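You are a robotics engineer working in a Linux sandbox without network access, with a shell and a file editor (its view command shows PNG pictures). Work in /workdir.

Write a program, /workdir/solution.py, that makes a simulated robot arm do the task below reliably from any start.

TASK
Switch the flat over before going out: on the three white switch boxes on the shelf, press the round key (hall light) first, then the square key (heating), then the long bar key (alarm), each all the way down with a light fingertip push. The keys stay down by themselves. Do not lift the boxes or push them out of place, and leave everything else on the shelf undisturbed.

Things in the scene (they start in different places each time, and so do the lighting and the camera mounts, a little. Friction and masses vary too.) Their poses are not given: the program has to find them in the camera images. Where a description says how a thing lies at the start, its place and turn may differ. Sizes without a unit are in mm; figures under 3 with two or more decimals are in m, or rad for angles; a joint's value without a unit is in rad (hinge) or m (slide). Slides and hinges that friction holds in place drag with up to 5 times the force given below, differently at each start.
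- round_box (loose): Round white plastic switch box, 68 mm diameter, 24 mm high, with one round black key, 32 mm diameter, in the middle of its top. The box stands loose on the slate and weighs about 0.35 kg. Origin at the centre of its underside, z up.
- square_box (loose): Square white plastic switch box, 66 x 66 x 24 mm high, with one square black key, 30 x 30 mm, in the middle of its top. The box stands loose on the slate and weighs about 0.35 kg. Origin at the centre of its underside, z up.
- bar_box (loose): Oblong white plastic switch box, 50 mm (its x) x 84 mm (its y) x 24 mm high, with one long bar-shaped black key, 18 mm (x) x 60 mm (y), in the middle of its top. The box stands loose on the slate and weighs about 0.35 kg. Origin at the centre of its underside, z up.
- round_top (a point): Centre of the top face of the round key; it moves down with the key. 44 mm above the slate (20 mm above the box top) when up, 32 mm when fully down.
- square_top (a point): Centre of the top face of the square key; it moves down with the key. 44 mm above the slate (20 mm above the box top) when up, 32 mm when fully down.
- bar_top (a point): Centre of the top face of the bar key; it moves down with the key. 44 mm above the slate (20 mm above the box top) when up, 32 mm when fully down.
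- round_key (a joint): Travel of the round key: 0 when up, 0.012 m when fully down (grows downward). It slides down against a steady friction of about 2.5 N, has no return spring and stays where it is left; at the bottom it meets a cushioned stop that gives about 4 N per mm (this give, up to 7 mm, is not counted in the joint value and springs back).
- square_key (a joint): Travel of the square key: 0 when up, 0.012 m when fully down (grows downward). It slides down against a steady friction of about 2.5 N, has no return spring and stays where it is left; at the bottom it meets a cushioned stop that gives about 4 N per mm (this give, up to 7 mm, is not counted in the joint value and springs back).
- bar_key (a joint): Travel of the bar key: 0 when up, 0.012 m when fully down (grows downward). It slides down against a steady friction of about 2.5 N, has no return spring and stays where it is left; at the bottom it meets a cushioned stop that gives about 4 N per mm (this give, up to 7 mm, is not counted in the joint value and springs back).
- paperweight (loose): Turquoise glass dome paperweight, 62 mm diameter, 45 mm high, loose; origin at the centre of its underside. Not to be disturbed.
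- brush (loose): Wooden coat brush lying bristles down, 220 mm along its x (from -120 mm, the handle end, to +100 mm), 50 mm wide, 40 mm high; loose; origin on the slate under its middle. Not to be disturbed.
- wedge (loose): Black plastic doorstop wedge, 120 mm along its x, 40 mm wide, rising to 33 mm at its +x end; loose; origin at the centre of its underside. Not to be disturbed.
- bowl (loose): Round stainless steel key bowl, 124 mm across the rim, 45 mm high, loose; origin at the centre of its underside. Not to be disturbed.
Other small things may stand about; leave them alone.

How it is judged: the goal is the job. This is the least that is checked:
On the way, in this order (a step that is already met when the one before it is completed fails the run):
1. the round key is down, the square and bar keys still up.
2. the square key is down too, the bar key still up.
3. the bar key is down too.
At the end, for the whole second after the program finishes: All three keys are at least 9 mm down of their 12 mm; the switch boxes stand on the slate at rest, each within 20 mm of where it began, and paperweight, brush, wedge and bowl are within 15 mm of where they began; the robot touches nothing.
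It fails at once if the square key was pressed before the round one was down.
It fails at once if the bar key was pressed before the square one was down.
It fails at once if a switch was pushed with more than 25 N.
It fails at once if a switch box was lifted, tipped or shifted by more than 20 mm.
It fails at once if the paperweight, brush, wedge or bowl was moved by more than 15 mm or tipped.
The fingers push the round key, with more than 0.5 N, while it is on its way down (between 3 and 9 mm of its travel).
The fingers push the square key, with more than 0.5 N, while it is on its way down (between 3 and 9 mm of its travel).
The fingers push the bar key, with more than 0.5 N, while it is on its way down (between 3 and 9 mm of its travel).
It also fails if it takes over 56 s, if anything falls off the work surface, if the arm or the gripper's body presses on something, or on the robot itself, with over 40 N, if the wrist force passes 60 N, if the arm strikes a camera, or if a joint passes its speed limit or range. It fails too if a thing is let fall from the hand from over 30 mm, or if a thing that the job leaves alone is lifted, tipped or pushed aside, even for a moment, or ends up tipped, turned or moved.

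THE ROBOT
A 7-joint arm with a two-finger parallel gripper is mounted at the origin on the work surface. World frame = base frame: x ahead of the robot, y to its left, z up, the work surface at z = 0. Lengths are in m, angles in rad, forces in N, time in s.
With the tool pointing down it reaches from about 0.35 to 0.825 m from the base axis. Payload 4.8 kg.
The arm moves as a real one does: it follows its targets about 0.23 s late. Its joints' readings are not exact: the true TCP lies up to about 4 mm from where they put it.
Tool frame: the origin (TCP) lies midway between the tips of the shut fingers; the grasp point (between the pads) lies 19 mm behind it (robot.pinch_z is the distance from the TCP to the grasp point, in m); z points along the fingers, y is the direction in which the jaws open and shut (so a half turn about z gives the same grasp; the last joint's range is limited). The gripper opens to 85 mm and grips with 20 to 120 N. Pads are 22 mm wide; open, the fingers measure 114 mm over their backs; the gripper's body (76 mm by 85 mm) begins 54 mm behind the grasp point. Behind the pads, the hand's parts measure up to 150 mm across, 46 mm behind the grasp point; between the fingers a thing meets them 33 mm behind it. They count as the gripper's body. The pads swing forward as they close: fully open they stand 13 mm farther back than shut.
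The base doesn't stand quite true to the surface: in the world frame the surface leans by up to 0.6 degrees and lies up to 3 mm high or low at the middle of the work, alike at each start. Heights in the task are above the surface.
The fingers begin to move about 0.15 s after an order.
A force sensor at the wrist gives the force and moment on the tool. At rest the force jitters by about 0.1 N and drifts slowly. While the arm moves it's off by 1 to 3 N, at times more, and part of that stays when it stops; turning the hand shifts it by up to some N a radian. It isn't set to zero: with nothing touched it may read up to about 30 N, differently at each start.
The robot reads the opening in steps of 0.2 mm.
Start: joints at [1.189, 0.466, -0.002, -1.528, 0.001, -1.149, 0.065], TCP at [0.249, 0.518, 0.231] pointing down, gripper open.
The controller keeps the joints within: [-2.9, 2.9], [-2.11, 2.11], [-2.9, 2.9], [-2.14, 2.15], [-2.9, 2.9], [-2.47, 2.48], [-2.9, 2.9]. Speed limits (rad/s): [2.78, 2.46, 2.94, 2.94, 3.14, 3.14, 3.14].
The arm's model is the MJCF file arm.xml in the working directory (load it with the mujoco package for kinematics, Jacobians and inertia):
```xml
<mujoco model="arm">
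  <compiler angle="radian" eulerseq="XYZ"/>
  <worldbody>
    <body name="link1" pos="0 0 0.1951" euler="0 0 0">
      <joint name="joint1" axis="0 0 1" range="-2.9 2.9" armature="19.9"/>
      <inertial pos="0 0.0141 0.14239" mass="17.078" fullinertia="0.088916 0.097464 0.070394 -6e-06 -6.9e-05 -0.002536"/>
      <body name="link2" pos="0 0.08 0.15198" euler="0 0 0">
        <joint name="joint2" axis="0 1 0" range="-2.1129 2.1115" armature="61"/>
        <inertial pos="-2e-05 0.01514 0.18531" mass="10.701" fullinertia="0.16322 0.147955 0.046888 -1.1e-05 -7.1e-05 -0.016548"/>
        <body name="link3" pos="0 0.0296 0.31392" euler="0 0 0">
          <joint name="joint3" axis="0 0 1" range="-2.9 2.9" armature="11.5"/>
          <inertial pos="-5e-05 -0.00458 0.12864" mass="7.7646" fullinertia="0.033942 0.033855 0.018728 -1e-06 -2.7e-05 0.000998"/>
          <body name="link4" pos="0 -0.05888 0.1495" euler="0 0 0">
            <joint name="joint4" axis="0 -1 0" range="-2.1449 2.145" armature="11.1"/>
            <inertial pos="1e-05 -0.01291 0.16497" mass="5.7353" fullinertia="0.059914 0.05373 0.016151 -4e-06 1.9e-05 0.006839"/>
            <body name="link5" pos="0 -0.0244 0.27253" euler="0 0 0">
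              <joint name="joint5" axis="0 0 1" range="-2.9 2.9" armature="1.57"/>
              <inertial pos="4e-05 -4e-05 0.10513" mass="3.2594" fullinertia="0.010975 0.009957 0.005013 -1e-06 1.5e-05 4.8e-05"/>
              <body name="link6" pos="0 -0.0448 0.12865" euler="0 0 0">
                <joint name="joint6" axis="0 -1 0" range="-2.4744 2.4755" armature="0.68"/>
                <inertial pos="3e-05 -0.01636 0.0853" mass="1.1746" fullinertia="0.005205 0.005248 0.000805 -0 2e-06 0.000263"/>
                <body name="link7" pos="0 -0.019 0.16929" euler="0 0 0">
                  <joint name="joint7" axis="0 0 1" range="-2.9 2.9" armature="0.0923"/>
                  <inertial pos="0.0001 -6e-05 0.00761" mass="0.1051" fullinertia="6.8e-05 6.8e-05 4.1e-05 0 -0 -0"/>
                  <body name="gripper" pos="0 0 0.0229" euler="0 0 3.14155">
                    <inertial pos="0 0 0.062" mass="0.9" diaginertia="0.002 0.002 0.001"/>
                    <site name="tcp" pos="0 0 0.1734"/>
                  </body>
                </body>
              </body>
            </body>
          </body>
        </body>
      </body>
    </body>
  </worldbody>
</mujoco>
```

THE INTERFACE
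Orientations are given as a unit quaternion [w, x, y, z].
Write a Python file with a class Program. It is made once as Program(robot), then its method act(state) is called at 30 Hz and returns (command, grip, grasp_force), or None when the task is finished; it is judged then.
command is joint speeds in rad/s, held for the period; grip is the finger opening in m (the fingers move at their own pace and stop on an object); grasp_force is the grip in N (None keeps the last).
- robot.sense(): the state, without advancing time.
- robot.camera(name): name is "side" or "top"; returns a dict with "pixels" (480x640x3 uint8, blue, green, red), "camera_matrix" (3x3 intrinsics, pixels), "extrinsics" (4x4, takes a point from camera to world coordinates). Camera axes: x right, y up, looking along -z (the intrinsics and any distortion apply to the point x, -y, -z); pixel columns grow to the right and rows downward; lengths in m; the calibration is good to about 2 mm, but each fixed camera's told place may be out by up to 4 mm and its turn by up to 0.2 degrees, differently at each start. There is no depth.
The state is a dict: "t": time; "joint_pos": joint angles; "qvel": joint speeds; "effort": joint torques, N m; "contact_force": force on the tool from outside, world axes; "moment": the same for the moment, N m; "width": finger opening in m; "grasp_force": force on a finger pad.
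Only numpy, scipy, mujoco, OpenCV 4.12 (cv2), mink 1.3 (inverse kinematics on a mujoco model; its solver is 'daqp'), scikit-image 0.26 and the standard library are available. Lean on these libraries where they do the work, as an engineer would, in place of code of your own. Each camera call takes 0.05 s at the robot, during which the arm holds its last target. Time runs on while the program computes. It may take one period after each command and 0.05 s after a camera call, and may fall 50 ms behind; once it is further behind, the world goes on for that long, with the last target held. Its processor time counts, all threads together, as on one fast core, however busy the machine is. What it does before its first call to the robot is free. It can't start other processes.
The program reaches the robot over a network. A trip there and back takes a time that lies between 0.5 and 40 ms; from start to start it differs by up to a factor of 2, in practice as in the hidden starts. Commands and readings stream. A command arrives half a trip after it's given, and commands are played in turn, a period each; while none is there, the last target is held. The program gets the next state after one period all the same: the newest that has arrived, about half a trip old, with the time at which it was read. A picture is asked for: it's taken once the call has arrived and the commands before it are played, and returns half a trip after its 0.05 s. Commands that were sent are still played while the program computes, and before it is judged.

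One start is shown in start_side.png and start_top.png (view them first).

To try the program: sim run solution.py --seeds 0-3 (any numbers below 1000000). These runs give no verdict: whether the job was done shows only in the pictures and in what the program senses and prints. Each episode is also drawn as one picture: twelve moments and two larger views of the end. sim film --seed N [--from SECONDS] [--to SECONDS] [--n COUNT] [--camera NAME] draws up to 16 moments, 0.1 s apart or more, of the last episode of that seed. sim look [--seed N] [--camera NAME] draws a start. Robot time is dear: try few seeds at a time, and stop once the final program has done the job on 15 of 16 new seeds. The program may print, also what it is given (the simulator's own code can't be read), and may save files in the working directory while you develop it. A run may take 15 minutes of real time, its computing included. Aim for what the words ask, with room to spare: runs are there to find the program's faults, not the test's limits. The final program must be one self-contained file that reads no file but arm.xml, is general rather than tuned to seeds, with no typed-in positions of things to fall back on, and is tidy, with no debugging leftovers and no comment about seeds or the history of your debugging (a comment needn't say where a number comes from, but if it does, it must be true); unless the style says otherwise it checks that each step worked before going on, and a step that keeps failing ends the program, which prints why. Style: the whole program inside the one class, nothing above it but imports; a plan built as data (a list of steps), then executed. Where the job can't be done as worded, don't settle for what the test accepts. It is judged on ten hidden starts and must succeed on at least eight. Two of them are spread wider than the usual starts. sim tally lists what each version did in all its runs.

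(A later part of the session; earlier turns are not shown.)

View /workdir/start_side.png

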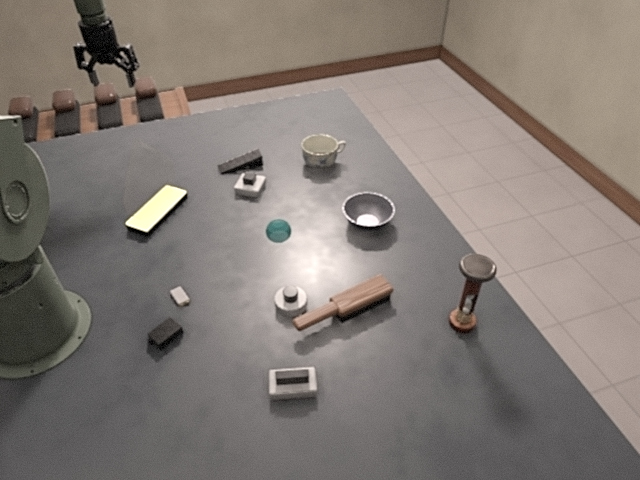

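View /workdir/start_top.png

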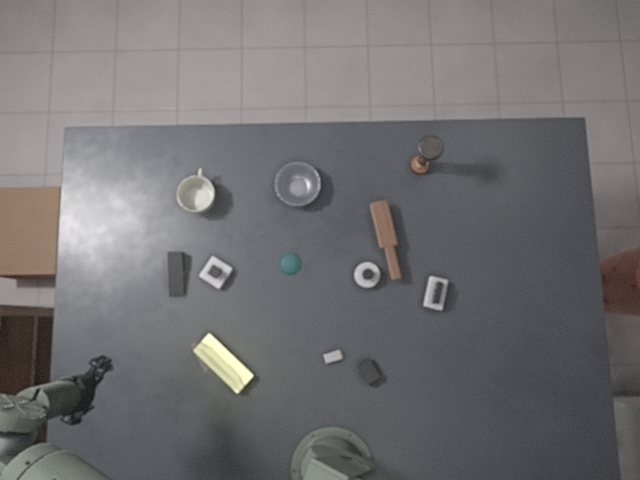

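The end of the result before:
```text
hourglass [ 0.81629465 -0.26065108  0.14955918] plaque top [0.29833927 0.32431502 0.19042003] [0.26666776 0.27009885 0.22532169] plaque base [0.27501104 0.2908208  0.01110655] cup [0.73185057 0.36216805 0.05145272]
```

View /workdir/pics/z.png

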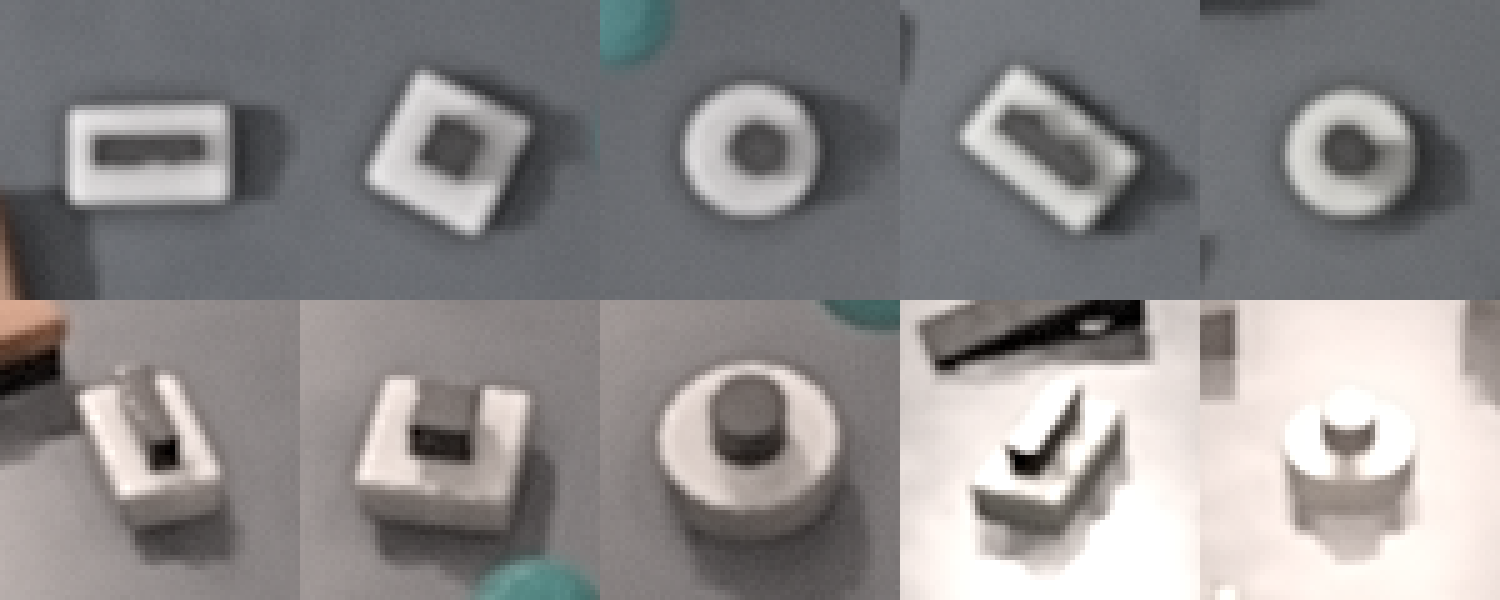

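```bash
cd /workdir; cat > solution.py <<'E'
import cv2
import mink
import mujoco
import numpy as np
from scipy.optimize import least_squares
from scipy.spatial.transform import Rotation
from scipy.special import expit
from skimage.feature import peak_local_max


class Program:
    """Finds the three switch boxes and presses their keys with the shut fingertips."""

    class StepFailed(Exception):
        """A step did not do what it should; the message says why."""

    DT = 1 / 30

    # Outlines (x, y) of each box and its key, and the turn after which the box looks the same.
    SWITCHES = {
        "round": {"box": (0.068, 0.068), "key": (0.032, 0.032), "symmetry": None},
        "square": {"box": (0.066, 0.066), "key": (0.030, 0.030), "symmetry": np.pi / 2},
        "bar": {"box": (0.050, 0.084), "key": (0.018, 0.060), "symmetry": np.pi},
    }
    ORDER = ("round", "square", "bar")
    BOX_TOP = 0.024
    KEY_UP = 0.044
    KEY_TRAVEL = 0.012

    # Vision.
    REACH = (0.30, 0.85)
    MAP_CELL = 0.002
    MIN_MATCH = 0.5

    # Motion.
    TRAVEL_Z = 0.30
    HOVER_Z = 0.060

    def __init__(self, robot):
        self.robot = robot

    # ------------------------------------------------------------------ vision

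    def picture(self, name):
        """Two frames averaged, as whiteness (the darkest colour channel), with the projection."""
        frames = [self.robot.camera(name) for _ in range(2)]
        pose = frames[0]["extrinsics"]
        projection = frames[0]["camera_matrix"] @ np.diag([1, -1, -1]) @ np.linalg.inv(pose)[:3]
        image = np.mean([f["pixels"] for f in frames], axis=0).min(axis=2).astype(np.float32)
        return {"image": image, "projection": projection, "eye": pose[:3, 3]}

    @staticmethod
    def project(view, xy, z):
        xy = np.atleast_2d(xy)
        p = np.c_[xy, np.full(len(xy), z), np.ones(len(xy))] @ view["projection"].T
        return p[:, :2] / p[:, 2:]

    def outline(self, name, part, pose):
        """Corners of the box or the key, seen from above, for a box at pose (x, y, yaw)."""
        half = np.array(self.SWITCHES[name][part]) / 2
        if self.SWITCHES[name]["symmetry"] is None:
            angles = np.linspace(0, 2 * np.pi, 20, endpoint=False)
            return pose[:2] + half * np.c_[np.cos(angles), np.sin(angles)]
        c, s = np.cos(pose[2]), np.sin(pose[2])
        return pose[:2] + half * [[1, 1], [-1, 1], [-1, -1], [1, -1]] @ np.array([[c, s], [-s, c]])

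    @staticmethod
    def coverage(corners, pixels, blur=0.4):
        """How much of each pixel the convex hull of the corners covers."""
        hull = corners[cv2.convexHull(corners.astype(np.float32), returnPoints=False)[:, 0]]
        edges = np.roll(hull, -1, axis=0) - hull
        inward = np.c_[-edges[:, 1], edges[:, 0]] / np.linalg.norm(edges, axis=1)[:, None]
        depth = (inward @ pixels.T - np.sum(inward * hull, axis=1)[:, None]).min(axis=0)
        return expit(depth / blur)

    def candidates(self, view, name, count=4):
        """Rough poses where a plan view of the surface best matches this switch's top."""
        cell, far = self.MAP_CELL, self.REACH[1]
        corner = np.array([0.0, -far])
        to_world = np.array([[cell, 0, corner[0]], [0, cell, corner[1]], [0, 0, self.BOX_TOP], [0, 0, 1]])
        plan = cv2.warpPerspective(
            view["image"], view["projection"] @ to_world, (int(far / cell), int(2 * far / cell)),
            flags=cv2.INTER_LINEAR | cv2.WARP_INVERSE_MAP, borderMode=cv2.BORDER_REPLICATE)
        half = 27
        grid = np.mgrid[-half:half + 1, -half:half + 1][::-1].reshape(2, -1).T
        symmetry = self.SWITCHES[name]["symmetry"]
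        yaws = np.arange(0, symmetry, np.pi / 12) if symmetry else [0.0]
        scores = []
        for yaw in yaws:
            box, key = (self.coverage(self.outline(name, part, np.array([0, 0, yaw])) / cell, grid, 0.8)
                        for part in ("box", "key"))
            template = (box - key).reshape(2 * half + 1, -1).astype(np.float32)
            scores.append(cv2.matchTemplate(plan, template, cv2.TM_CCOEFF_NORMED))
        best = np.max(scores, axis=0)
        poses = []
        for row, col in peak_local_max(best, min_distance=15, threshold_abs=0.3):
            xy = corner + cell * (np.array([col, row]) + half)
            if self.REACH[0] < np.linalg.norm(xy) < far:
                poses.append(np.r_[xy, yaws[np.argmax([s[row, col] for s in scores])]])
        return poses[:count]

    def fit(self, view, name, guess, key_z=KEY_UP):
        """Fits the switch's 3D shape to the picture, with a free shade for each of its faces.

        Returns the pose and the share of the picture's contrast there that the shape explains.
        """
        around = guess[:2] + 0.056 * np.array([[np.cos(a), np.sin(a)] for a in np.arange(16) * np.pi / 8])
        rim = np.vstack([self.project(view, around, z) for z in (0.012, 0.030)])
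        mask = np.zeros(view["image"].shape, np.uint8)
        cv2.fillConvexPoly(mask, cv2.convexHull(np.round(rim).astype(np.int32)), 1)
        rows, cols = np.nonzero(mask)
        if len(rows) < 200:
            return guess, 0.0
        pixels = np.c_[cols, rows].astype(float)
        seen = view["image"][rows, cols].astype(float)
        u, v = ((pixels - pixels.mean(axis=0)) / 20).T
        backdrop = np.c_[np.ones_like(u), u, v]

        def misfit(shades):
            gram = shades.T @ shades + 1e-3 * np.eye(shades.shape[1])
            return shades @ np.linalg.solve(gram, shades.T @ seen) - seen

        def residual(pose):
            shades = backdrop
            for part, low, high in (("box", 0.0, self.BOX_TOP), ("key", self.BOX_TOP, key_z)):
                corners = self.outline(name, part, pose)
                foot, head = self.project(view, corners, low), self.project(view, corners, high)
                whole = self.coverage(np.vstack([foot, head]), pixels)
                top = self.coverage(head, pixels)
                walls = np.clip(whole - top, 0, 1)
                shades = np.c_[shades * (1 - whole)[:, None], walls, walls * u, top]
            return misfit(shades)

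        scale = np.array([0.001, 0.001, 0.03])
        result = least_squares(lambda step: residual(guess + scale * step), np.zeros(3),
                               bounds=(-20, 20), loss="soft_l1", f_scale=15, xtol=1e-2, ftol=1e-4, max_nfev=20)
        return guess + scale * result.x, 1 - np.sum(result.fun ** 2) / np.sum(misfit(backdrop) ** 2)
E
cat > vt.py <<'E'
import pickle,numpy as np,time,sys,cv2
cv2.setNumThreads(1)
from solution import Program
np.set_printoptions(precision=3,suppress=True,linewidth=200)
class R:
    def __init__(s,d): s.d=d;s.i=0
    def camera(s,n): s.i+=1; return s.d[n][s.i%len(s.d[n])]
for i in range(12):
    p=Program(R(pickle.load(open(f'data/s{i}.pkl','rb'))));t=time.process_time()
    top,side=p.picture('top'),p.picture('side')
    print('seed',i)
    for n in p.ORDER:
        f=sorted([p.fit(top,n,c) for c in p.candidates(top,n)],key=lambda a:-a[1])
        s=p.fit(side,n,f[0][0])
        print(' ',n.ljust(6),f[0][0],np.array([a[1] for a in f]),'side',(s[0]-f[0][0])*[1000,1000,57],round(s[1],2))
    print('  cpu',round(time.process_time()-t,2))
E
OMP_NUM_THREADS=1 python3 vt.py
```

```text
seed 0
  round  [ 0.47  -0.187  0.   ] [0.913 0.614 0.371 0.336] side [-4.701 -1.63   0.   ] 0.81
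  square [ 0.538 -0.003  1.116] [0.862 0.67  0.382 0.298] side [-5.198 -2.342  0.367] 0.75
  bar    [0.567 0.188 0.02 ] [0.9   0.683 0.329 0.295] side [-6.025 -1.914 -0.55 ] 0.82
  cpu 0.87
seed 1
  round  [ 0.485 -0.101  0.   ] [0.88  0.615 0.558 0.515] side [  3.175 -10.45    0.   ] 0.67
  square [ 0.615 -0.232  0.029] [0.874 0.776 0.647 0.642] side [3.04  0.394 3.786] 0.43
  bar    [0.606 0.273 0.064] [0.711 0.67  0.649 0.29 ] side [  2.899 -13.839  -1.828] 0.71
  cpu 0.84
seed 2
  round  [0.59  0.258 0.   ] [0.826 0.603 0.544 0.424] side [-3.065  2.691  0.   ] 0.61
  square [0.569 0.1   0.776] [0.856 0.739 0.621 0.585] side [-2.238  2.938  3.791] 0.64
  bar    [ 0.497 -0.186  1.862] [0.89  0.674 0.659 0.628] side [-2.575  2.702  0.659] 0.68
  cpu 0.86
seed 3
  round  [ 0.519 -0.074  0.   ] [0.873 0.655 0.626 0.619] side [-0.696  1.064  0.   ] 0.73
  square [ 0.6   -0.219  0.105] [0.906 0.662 0.606 0.422] side [-1.583  1.332  1.073] 0.8
  bar    [0.447 0.286 2.509] [0.758 0.711 0.664 0.564] side [ 0.819 -0.389  2.65 ] 0.81
  cpu 0.91
seed 4
  round  [0.556 0.161 0.   ] [0.818 0.626 0.6   0.34 ] side [-0.385  1.23   0.   ] 0.59
  square [ 0.603 -0.081  0.788] [0.854 0.619 0.468 0.31 ] side [1.129 0.034 1.563] 0.72
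  bar    [ 0.571 -0.306  1.09 ] [0.894 0.664 0.637 0.325] side [ 1.595 -0.251 -0.33 ] 0.77
  cpu 0.9
seed 5
  round  [ 0.445 -0.142  0.   ] [0.903 0.571 0.559 0.489] side [0.53  0.704 0.   ] 0.82
  square [0.527 0.172 0.592] [0.827 0.762 0.694 0.632] side [0.785 1.188 0.388] 0.72
  bar    [ 0.415  0.068 -0.034] [0.783 0.679 0.655 0.345] side [-0.085  1.191 -1.051] 0.71
  cpu 0.79
seed 6
  round  [ 0.63  -0.166  0.   ] [0.954 0.608 0.569 0.297] side [2.063 4.319 0.   ] 0.88
  square [0.624 0.198 0.068] [0.874 0.73  0.57  0.559] side [ 2.491  3.914 -2.728] 0.82
  bar    [0.534 0.071 0.075] [0.874 0.694 0.299 0.242] side [ 1.747  3.678 -0.603] 0.82
  cpu 0.81
seed 7
  round  [ 0.628 -0.341  0.   ] [0.932 0.588 0.567 0.418] side [-1.968  3.402  0.   ] 0.85
  square [0.497 0.101 1.421] [0.861 0.777 0.723 0.553] side [-1.861  3.802 -0.197] 0.75
  bar    [ 0.129 -0.764  1.557] [0.705 0.68  0.636 0.617] side [0. 0. 0.] 0.0
  cpu 0.75
seed 8
  round  [0.61  0.316 0.   ] [0.855 0.633 0.561 0.439] side [-2.792 -6.226  0.   ] 0.84
  square [ 0.519 -0.154  0.358] [0.905 0.763 0.63  0.615] side [-1.84  -3.905  0.328] 0.77
  bar    [ 0.49  -0.036  2.864] [0.85  0.673 0.645 0.644] side [-1.818 -4.862  0.424] 0.68
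  cpu 0.77
seed 9
  round  [ 0.394 -0.271  0.   ] [0.919 0.616 0.574 0.488] side [-7.438  0.545  0.   ] 0.83
  square [ 0.631 -0.078 -0.104] [0.88  0.785 0.689 0.622] side [-8.924  0.006 -1.632] 0.68
  bar    [0.258 0.255 2.379] [0.672 0.661 0.659 0.396] side [-5.794 -4.281 -0.031] 0.69
  cpu 0.87
seed 10
  round  [ 0.475 -0.301  0.   ] [0.926 0.608 0.557 0.432] side [-0.443  5.045  0.   ] 0.83
  square [0.513 0.    1.215] [0.875 0.756 0.687 0.605] side [-1.133  6.434  0.719] 0.74
  bar    [0.63  0.305 1.651] [0.728 0.699 0.639 0.633] side [-1.971  8.481 -0.233] 0.66
  cpu 0.86
seed 11
  round  [0.583 0.23  0.   ] [0.814 0.699 0.566 0.449] side [6.14  3.978 0.   ] 0.72
  square [ 0.55  -0.35   0.375] [0.906 0.765 0.612 0.596] side [5.563 1.048 0.252] 0.8
  bar    [0.46  0.118 1.459] [0.766 0.697 0.668 0.649] side [ 5.492  4.71  -1.51 ] 0.73
  cpu 0.9
```

```bash
cd /workdir; cat > vz.py <<'E'
import pickle,numpy as np,time,sys,cv2
from solution import Program
class R:
    def __init__(s,d): s.d=d;s.i=0
    def camera(s,n): s.i+=1; return s.d[n][s.i%len(s.d[n])]
rows=[]
for i in (1,3,7,9,10):
    p=Program(R(pickle.load(open(f'data/s{i}.pkl','rb'))))
    top=p.picture('top');row=[]
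    for n,k in(('bar',4),('square',2),('round',1)):
      for c in p.candidates(top,n)[:k]:
        f,s=p.fit(top,n,c);u,v=p.project(top,f[:2],.024)[0].astype(int)
        im=cv2.cvtColor(cv2.resize(cv2.getRectSubPix(top['image'],(49,49),(float(u),float(v))).astype(np.uint8),None,fx=5,fy=5,interpolation=0),8)
        for part,z in(('box',.024),('key',.044)):
            q=(p.project(top,p.outline(n,part,f),z)-[u,v]+24.5)*5
            cv2.polylines(im,[q.astype(np.int32)],True,(0,0,255))
        cv2.putText(im,f'{i} {n} {s:.2f}',(3,15),0,.5,(0,255,0));row.append(im)
    rows.append(np.hstack(row))
cv2.imwrite('pics/z.png',np.vstack(rows))
E
python3 vz.py
```

View /workdir/pics/z.png

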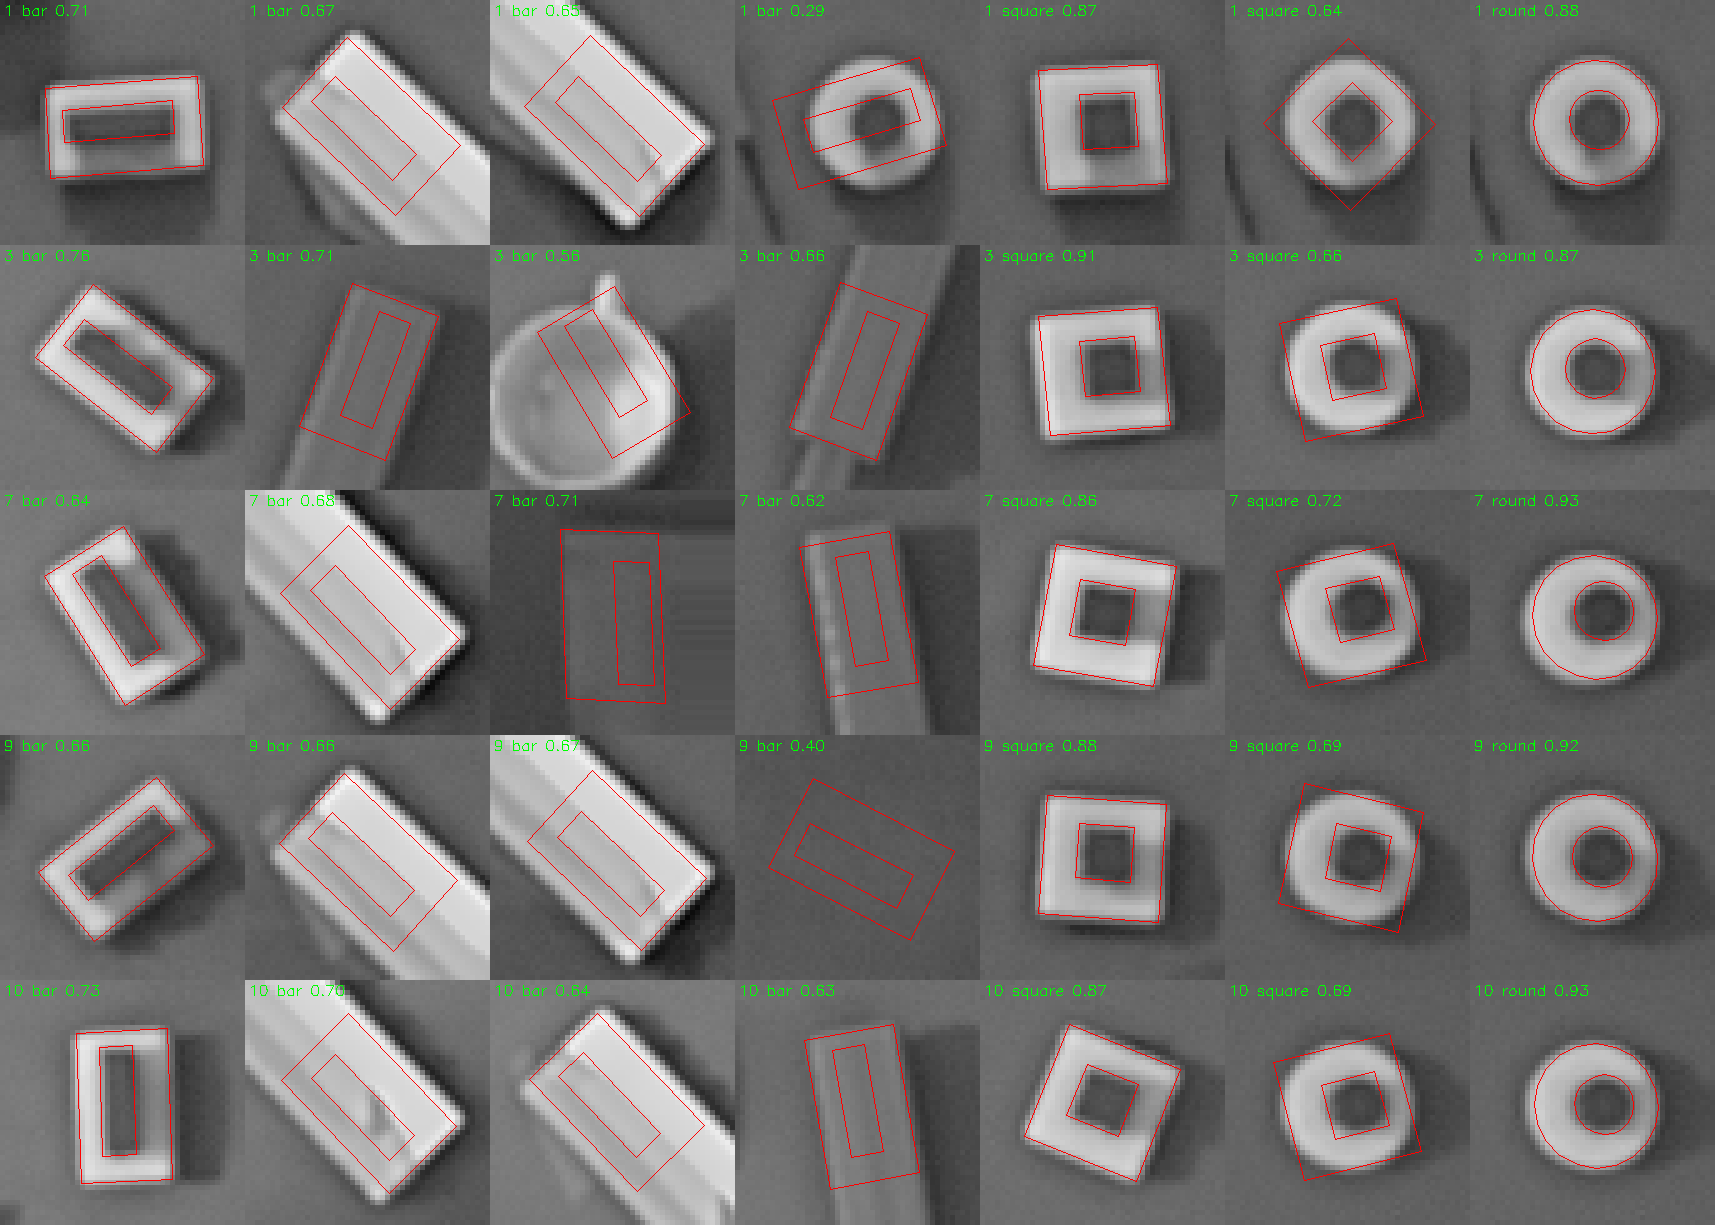

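```bash
cd /workdir; python3 - <<'E'
s=open('solution.py').read()
s=s.replace('''as whiteness (the darkest colour channel), with the projection.''','''as whiteness (brightness less colour), with the projection.''')
s=s.replace('''        image = np.mean([f["pixels"] for f in frames], axis=0).min(axis=2).astype(np.float32)
''','''        colour = np.mean([f["pixels"] for f in frames], axis=0, dtype=np.float32)
        image = np.maximum(2 * colour.min(axis=2) - colour.max(axis=2), 1)
''')
i=s.index('        def residual(pose):')
s=s[:i]+'''        def residual(pose, sun):
            shades, lit = backdrop, 1.0
            for part, low, high in (("box", 0.0, self.BOX_TOP), ("key", self.BOX_TOP, key_z)):
                corners = self.outline(name, part, pose)
                foot, head = self.project(view, corners, low), self.project(view, corners, high)
                cast = self.project(view, corners + sun * (high - low), low)
                shadow = lit * self.coverage(np.vstack([foot, cast]), pixels, 0.7)
                whole = self.coverage(np.vstack([foot, head]), pixels)
                lit = self.coverage(head, pixels)
                walls = np.clip(whole - lit, 0, 1)
                shades = np.c_[np.c_[shades, shadow] * (1 - whole)[:, None], walls, walls * u, lit]
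            return misfit(shades)

        if sun is None:
            suns = [1.2 * np.array([np.cos(a), np.sin(a)]) for a in np.arange(8) * np.pi / 4]
            sun = min(suns, key=lambda s: np.sum(residual(guess, s) ** 2))
        start, scale = np.r_[guess, sun], np.array([0.001, 0.001, 0.03, 0.1, 0.1])
        result = least_squares(lambda step: residual(*np.split(start + scale * step, [3])), np.zeros(5),
                               bounds=(-20, 20), loss="soft_l1", f_scale=15, xtol=1e-2, ftol=1e-3, max_nfev=20)
        pose, sun = np.split(start + scale * result.x, [3])
        return pose, 1 - np.sum(result.fun ** 2) / np.sum(misfit(backdrop) ** 2), sun

    def rim_contrast(self, view, name, pose):
        """How much brighter the box top is than its surroundings and than its key, where that is weakest."""
        def shade(part, grow, z):
            ring = self.outline(name, part, pose, grow)
            ring = np.linspace(ring, np.roll(ring, -1, axis=0), 40 // len(ring), endpoint=False).reshape(-1, 2)
            return map_coordinates(view["image"], self.project(view, ring, z).T[::-1], order=1, mode="nearest")

        outer = shade("box", -0.004, self.BOX_TOP) / shade("box", 0.007, self.BOX_TOP / 2)
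        inner = shade("key", 0.007, self.BOX_TOP) / shade("key", -0.004, self.KEY_UP)
        return np.log(np.percentile(outer, 15)), np.log(np.percentile(inner, 30))
'''
s=s.replace("def fit(self, view, name, guess, key_z=KEY_UP)","def fit(self, view, name, guess, sun=None, key_z=KEY_UP)")
s=s.replace("def outline(self, name, part, pose):","def outline(self, name, part, pose, grow=0.0):").replace("[name][part]) / 2\n","[name][part]) / 2 + grow\n")
s=s.replace("from scipy.optimize","from scipy.ndimage import map_coordinates\nfrom scipy.optimize")
open('solution.py','w').write(s)
v=open('vt.py').read()
v=v.replace("s=p.fit(side,n,f[0][0])","s=p.fit(side,n,f[0][0],f[0][2])").replace("np.array([a[1] for a in f])","f[0][2].round(1),' | '.join('%.2f %.2f %.2f'%(a[1],*p.rim_contrast(top,n,a[0])) for a in f)")
open('vt.py','w').write(v)
E
OMP_NUM_THREADS=1 python3 vt.py
```

```text
seed 0
  round  [ 0.47  -0.187 -0.151] [ 0.1 -1.2] 0.97 0.84 0.76 | 0.68 0.09 0.65 | 0.53 -0.09 0.12 | 0.42 -0.00 -0.01 side [-4.633 -1.286 22.709] 0.91
  square [ 0.537 -0.003  1.113] [ 0.2 -1.2] 0.96 0.88 0.76 | 0.73 0.07 0.62 | 0.48 0.01 -0.02 | 0.40 -0.18 0.07 side [-4.861 -1.833  0.336] 0.87
  bar    [0.567 0.188 0.031] [ 0.  -0.6] 0.94 0.84 0.79 | 0.75 -0.02 0.01 | 0.48 -0.00 -0.02 | 0.42 -0.06 -0.10 side [-6.063 -1.765 -1.062] 0.83
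  cpu 1.48
seed 1
  round  [ 0.485 -0.101  0.3  ] [-0.9 -0.3] 0.96 0.83 0.64 | 0.69 0.09 0.58 | 0.64 -0.02 0.06 | 0.64 -0.04 0.04 side [  3.124 -10.312 -33.858] 0.71
  square [ 0.615 -0.232  0.034] [-0.9 -0.5] 0.96 0.84 0.64 | 0.83 0.01 0.04 | 0.75 0.02 0.05 | 0.70 -0.00 0.62 side [2.988 0.139 3.358] 0.58
  bar    [0.606 0.273 0.058] [-0.9 -0.1] 0.92 0.77 0.55 | 0.80 -0.13 -0.03 | 0.79 -0.15 -0.02 | 0.42 -0.08 -0.42 side [  1.956 -13.83   -1.391] 0.87
  cpu 1.83
seed 2
  round  [ 0.59   0.259 -0.037] [-0.1 -1. ] 0.96 0.83 0.60 | 0.68 0.09 0.62 | 0.64 -0.02 -0.01 | 0.48 -0.15 0.33 side [-3.177  3.582  4.378] 0.83
  square [0.569 0.1   0.787] [-0.2 -1.2] 0.96 0.88 0.67 | 0.78 0.04 -0.08 | 0.69 0.05 0.60 | 0.66 0.04 -0.06 side [-1.805  3.177  3.184] 0.84
  bar    [ 0.497 -0.185  1.868] [-0.2 -1.1] 0.96 0.89 0.84 | 0.78 -0.00 0.01 | 0.78 -0.12 0.06 | 0.77 -0.14 0.03 side [-2.377  2.502  0.854] 0.81
  cpu 1.28
seed 3
  round  [ 0.519 -0.074  0.399] [-0.1 -1.1] 0.96 0.89 0.74 | 0.69 -0.01 0.61 | 0.68 -0.05 -0.02 | 0.39 -0.50 0.18 side [ -0.374   1.734 -15.522] 0.89
  square [ 0.6   -0.219  0.111] [-0.2 -1. ] 0.97 0.86 0.75 | 0.71 0.02 -0.06 | 0.70 0.05 0.62 | 0.32 -0.48 0.07 side [-1.684  1.568  0.678] 0.88
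  bar    [0.447 0.287 2.51 ] [-0.2 -1.1] 0.92 0.77 0.60 | 0.62 -0.07 0.01 | 0.45 -0.18 -0.17 | 0.44 -0.06 -0.21 side [ 0.659 -1.361  3.11 ] 0.85
  cpu 1.32
seed 4
  round  [0.556 0.161 0.273] [-0.1 -1.1] 0.95 0.81 0.57 | 0.70 0.08 0.60 | 0.58 -0.01 -0.01 | 0.50 -0.05 0.23 side [-0.214  1.453  4.867] 0.8
  square [ 0.603 -0.081  0.803] [-0.1 -1.4] 0.96 0.87 0.69 | 0.69 0.07 0.58 | 0.58 0.00 -0.03 | 0.45 -0.16 0.18 side [1.094 0.022 0.603] 0.88
  bar    [ 0.571 -0.306  1.087] [ 0.  -0.9] 0.97 0.82 0.76 | 0.81 0.00 0.00 | 0.48 -0.03 0.07 | 0.38 -0.14 -0.27 side [ 1.703 -0.527 -0.555] 0.88
  cpu 1.28
seed 5
  round  [ 0.444 -0.142 -0.059] [-0.8 -0.9] 0.97 0.96 0.78 | 0.66 0.11 0.63 | 0.64 -0.01 0.01 | 0.63 -0.01 0.04 side [ 0.98   0.872 11.862] 0.91
  square [0.528 0.172 0.595] [-1.1 -1. ] 0.93 0.88 0.64 | 0.80 0.04 -0.05 | 0.74 0.14 0.70 | 0.70 0.13 -0.00 side [0.31  1.404 0.162] 0.83
  bar    [ 0.415  0.068 -0.053] [-0.8 -0.8] 0.94 0.94 0.75 | 0.82 -0.13 0.03 | 0.80 -0.12 0.04 | 0.44 -0.03 0.14 side [-0.017  1.781 -0.328] 0.87
  cpu 1.43
seed 6
  round  [ 0.63  -0.166  0.087] [ 0.6 -1. ] 0.97 0.82 0.74 | 0.68 0.03 0.56 | 0.65 -0.02 0.00 | 0.49 -0.13 0.25 side [ 1.897  4.59  18.575] 0.89
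  square [0.623 0.198 0.07 ] [ 0.9 -1.2] 0.96 0.78 0.62 | 0.77 0.02 0.70 | 0.64 -0.01 0.03 | 0.63 -0.00 -0.01 side [ 2.312  4.043 -2.085] 0.86
  bar    [0.534 0.071 0.073] [ 0.8 -0.8] 0.95 0.75 0.76 | 0.76 -0.00 -0.15 | 0.55 -0.20 -0.11 | 0.39 -0.07 -0.65 side [ 1.838  4.245 -0.451] 0.87
  cpu 1.54
seed 7
  round  [ 0.628 -0.341  0.031] [ 0.1 -1.3] 0.97 0.89 0.75 | 0.79 -0.06 -0.11 | 0.68 0.07 0.70 | 0.61 -0.06 0.07 side [-2.074  3.744  8.79 ] 0.91
  square [0.497 0.101 1.433] [ 0. -1.] 0.95 0.90 0.69 | 0.78 0.00 0.06 | 0.76 0.22 0.73 | 0.66 -0.15 0.14 side [-1.651  4.162 -0.747] 0.91
  bar    [0.544 0.348 2.19 ] [ 0.1 -0.9] 0.92 0.68 0.59 | 0.79 0.02 -0.01 | 0.77 -0.19 -0.01 | 0.68 -0.03 -0.05 side [-1.731  4.568  2.515] 0.86
  cpu 1.55
seed 8
  round  [ 0.61   0.317 -0.18 ] [ 0.2 -0.9] 0.95 0.73 0.53 | 0.67 0.01 0.70 | 0.65 -0.08 0.03 | 0.48 -0.22 0.17 side [-2.91  -6.191 17.277] 0.9
  square [ 0.519 -0.154  0.358] [ 0.1 -1.2] 0.96 0.81 0.76 | 0.78 -0.01 -0.03 | 0.69 0.01 0.57 | 0.67 -0.14 0.12 side [-1.783 -3.649  0.32 ] 0.84
  bar    [ 0.49  -0.036  2.854] [ 0.1 -1.5] 0.94 0.76 0.74 | 0.80 0.04 -0.08 | 0.79 -0.17 0.02 | 0.43 -0.08 -0.32 side [-1.758 -3.744  0.924] 0.85
  cpu 1.26
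seed 9
  round  [ 0.394 -0.271 -0.277] [-0.6 -1.1] 0.97 0.85 0.79 | 0.67 0.01 0.62 | 0.62 -0.04 0.06 | 0.59 -0.03 0.08 side [-7.339  0.833  2.243] 0.92
  square [ 0.631 -0.078 -0.101] [-0.4 -0.9] 0.95 0.85 0.67 | 0.81 0.00 0.04 | 0.73 0.05 0.64 | 0.69 0.00 0.06 side [-8.535  0.894 -1.731] 0.89
  bar    [0.649 0.188 0.655] [-0.3 -1. ] 0.93 0.65 0.59 | 0.79 -0.17 -0.02 | 0.77 -0.16 -0.02 | 0.43 -0.06 0.08 side [-9.888  2.069 -3.084] 0.78
  cpu 1.52
seed 10
  round  [ 0.475 -0.301  0.208] [-0.  -1.3] 0.98 0.87 0.79 | 0.69 0.06 0.58 | 0.64 0.00 -0.00 | 0.55 -0.04 -0.08 side [ -0.404   5.282 -11.365] 0.93
  square [0.513 0.    1.211] [ 0. -1.] 0.96 0.81 0.72 | 0.74 0.11 0.62 | 0.74 0.01 -0.07 | 0.58 0.01 0.08 side [-0.909  7.208  1.271] 0.91
  bar    [0.63  0.306 1.654] [ 0.1 -0.9] 0.94 0.69 0.59 | 0.78 0.00 0.00 | 0.77 -0.18 -0.01 | 0.40 -0.17 -0.62 side [-2.009  8.577  0.488] 0.88
  cpu 1.51
seed 11
  round  [0.584 0.231 0.06 ] [-0.3 -1. ] 0.94 0.74 0.61 | 0.75 0.05 0.68 | 0.59 -0.06 0.06 | 0.54 0.00 -0.02 side [  6.192   4.157 -10.189] 0.86
  square [ 0.55 -0.35  0.38] [-0.4 -1.3] 0.96 0.87 0.90 | 0.76 -0.00 0.05 | 0.67 -0.01 0.61 | 0.65 0.01 0.07 side [5.495 1.216 0.092] 0.9
  bar    [0.46  0.119 1.464] [-0.4 -1. ] 0.92 0.80 0.60 | 0.75 0.01 -0.02 | 0.75 -0.17 -0.02 | 0.73 -0.19 -0.02 side [ 5.273  4.567 -1.472] 0.9
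  cpu 1.64
```

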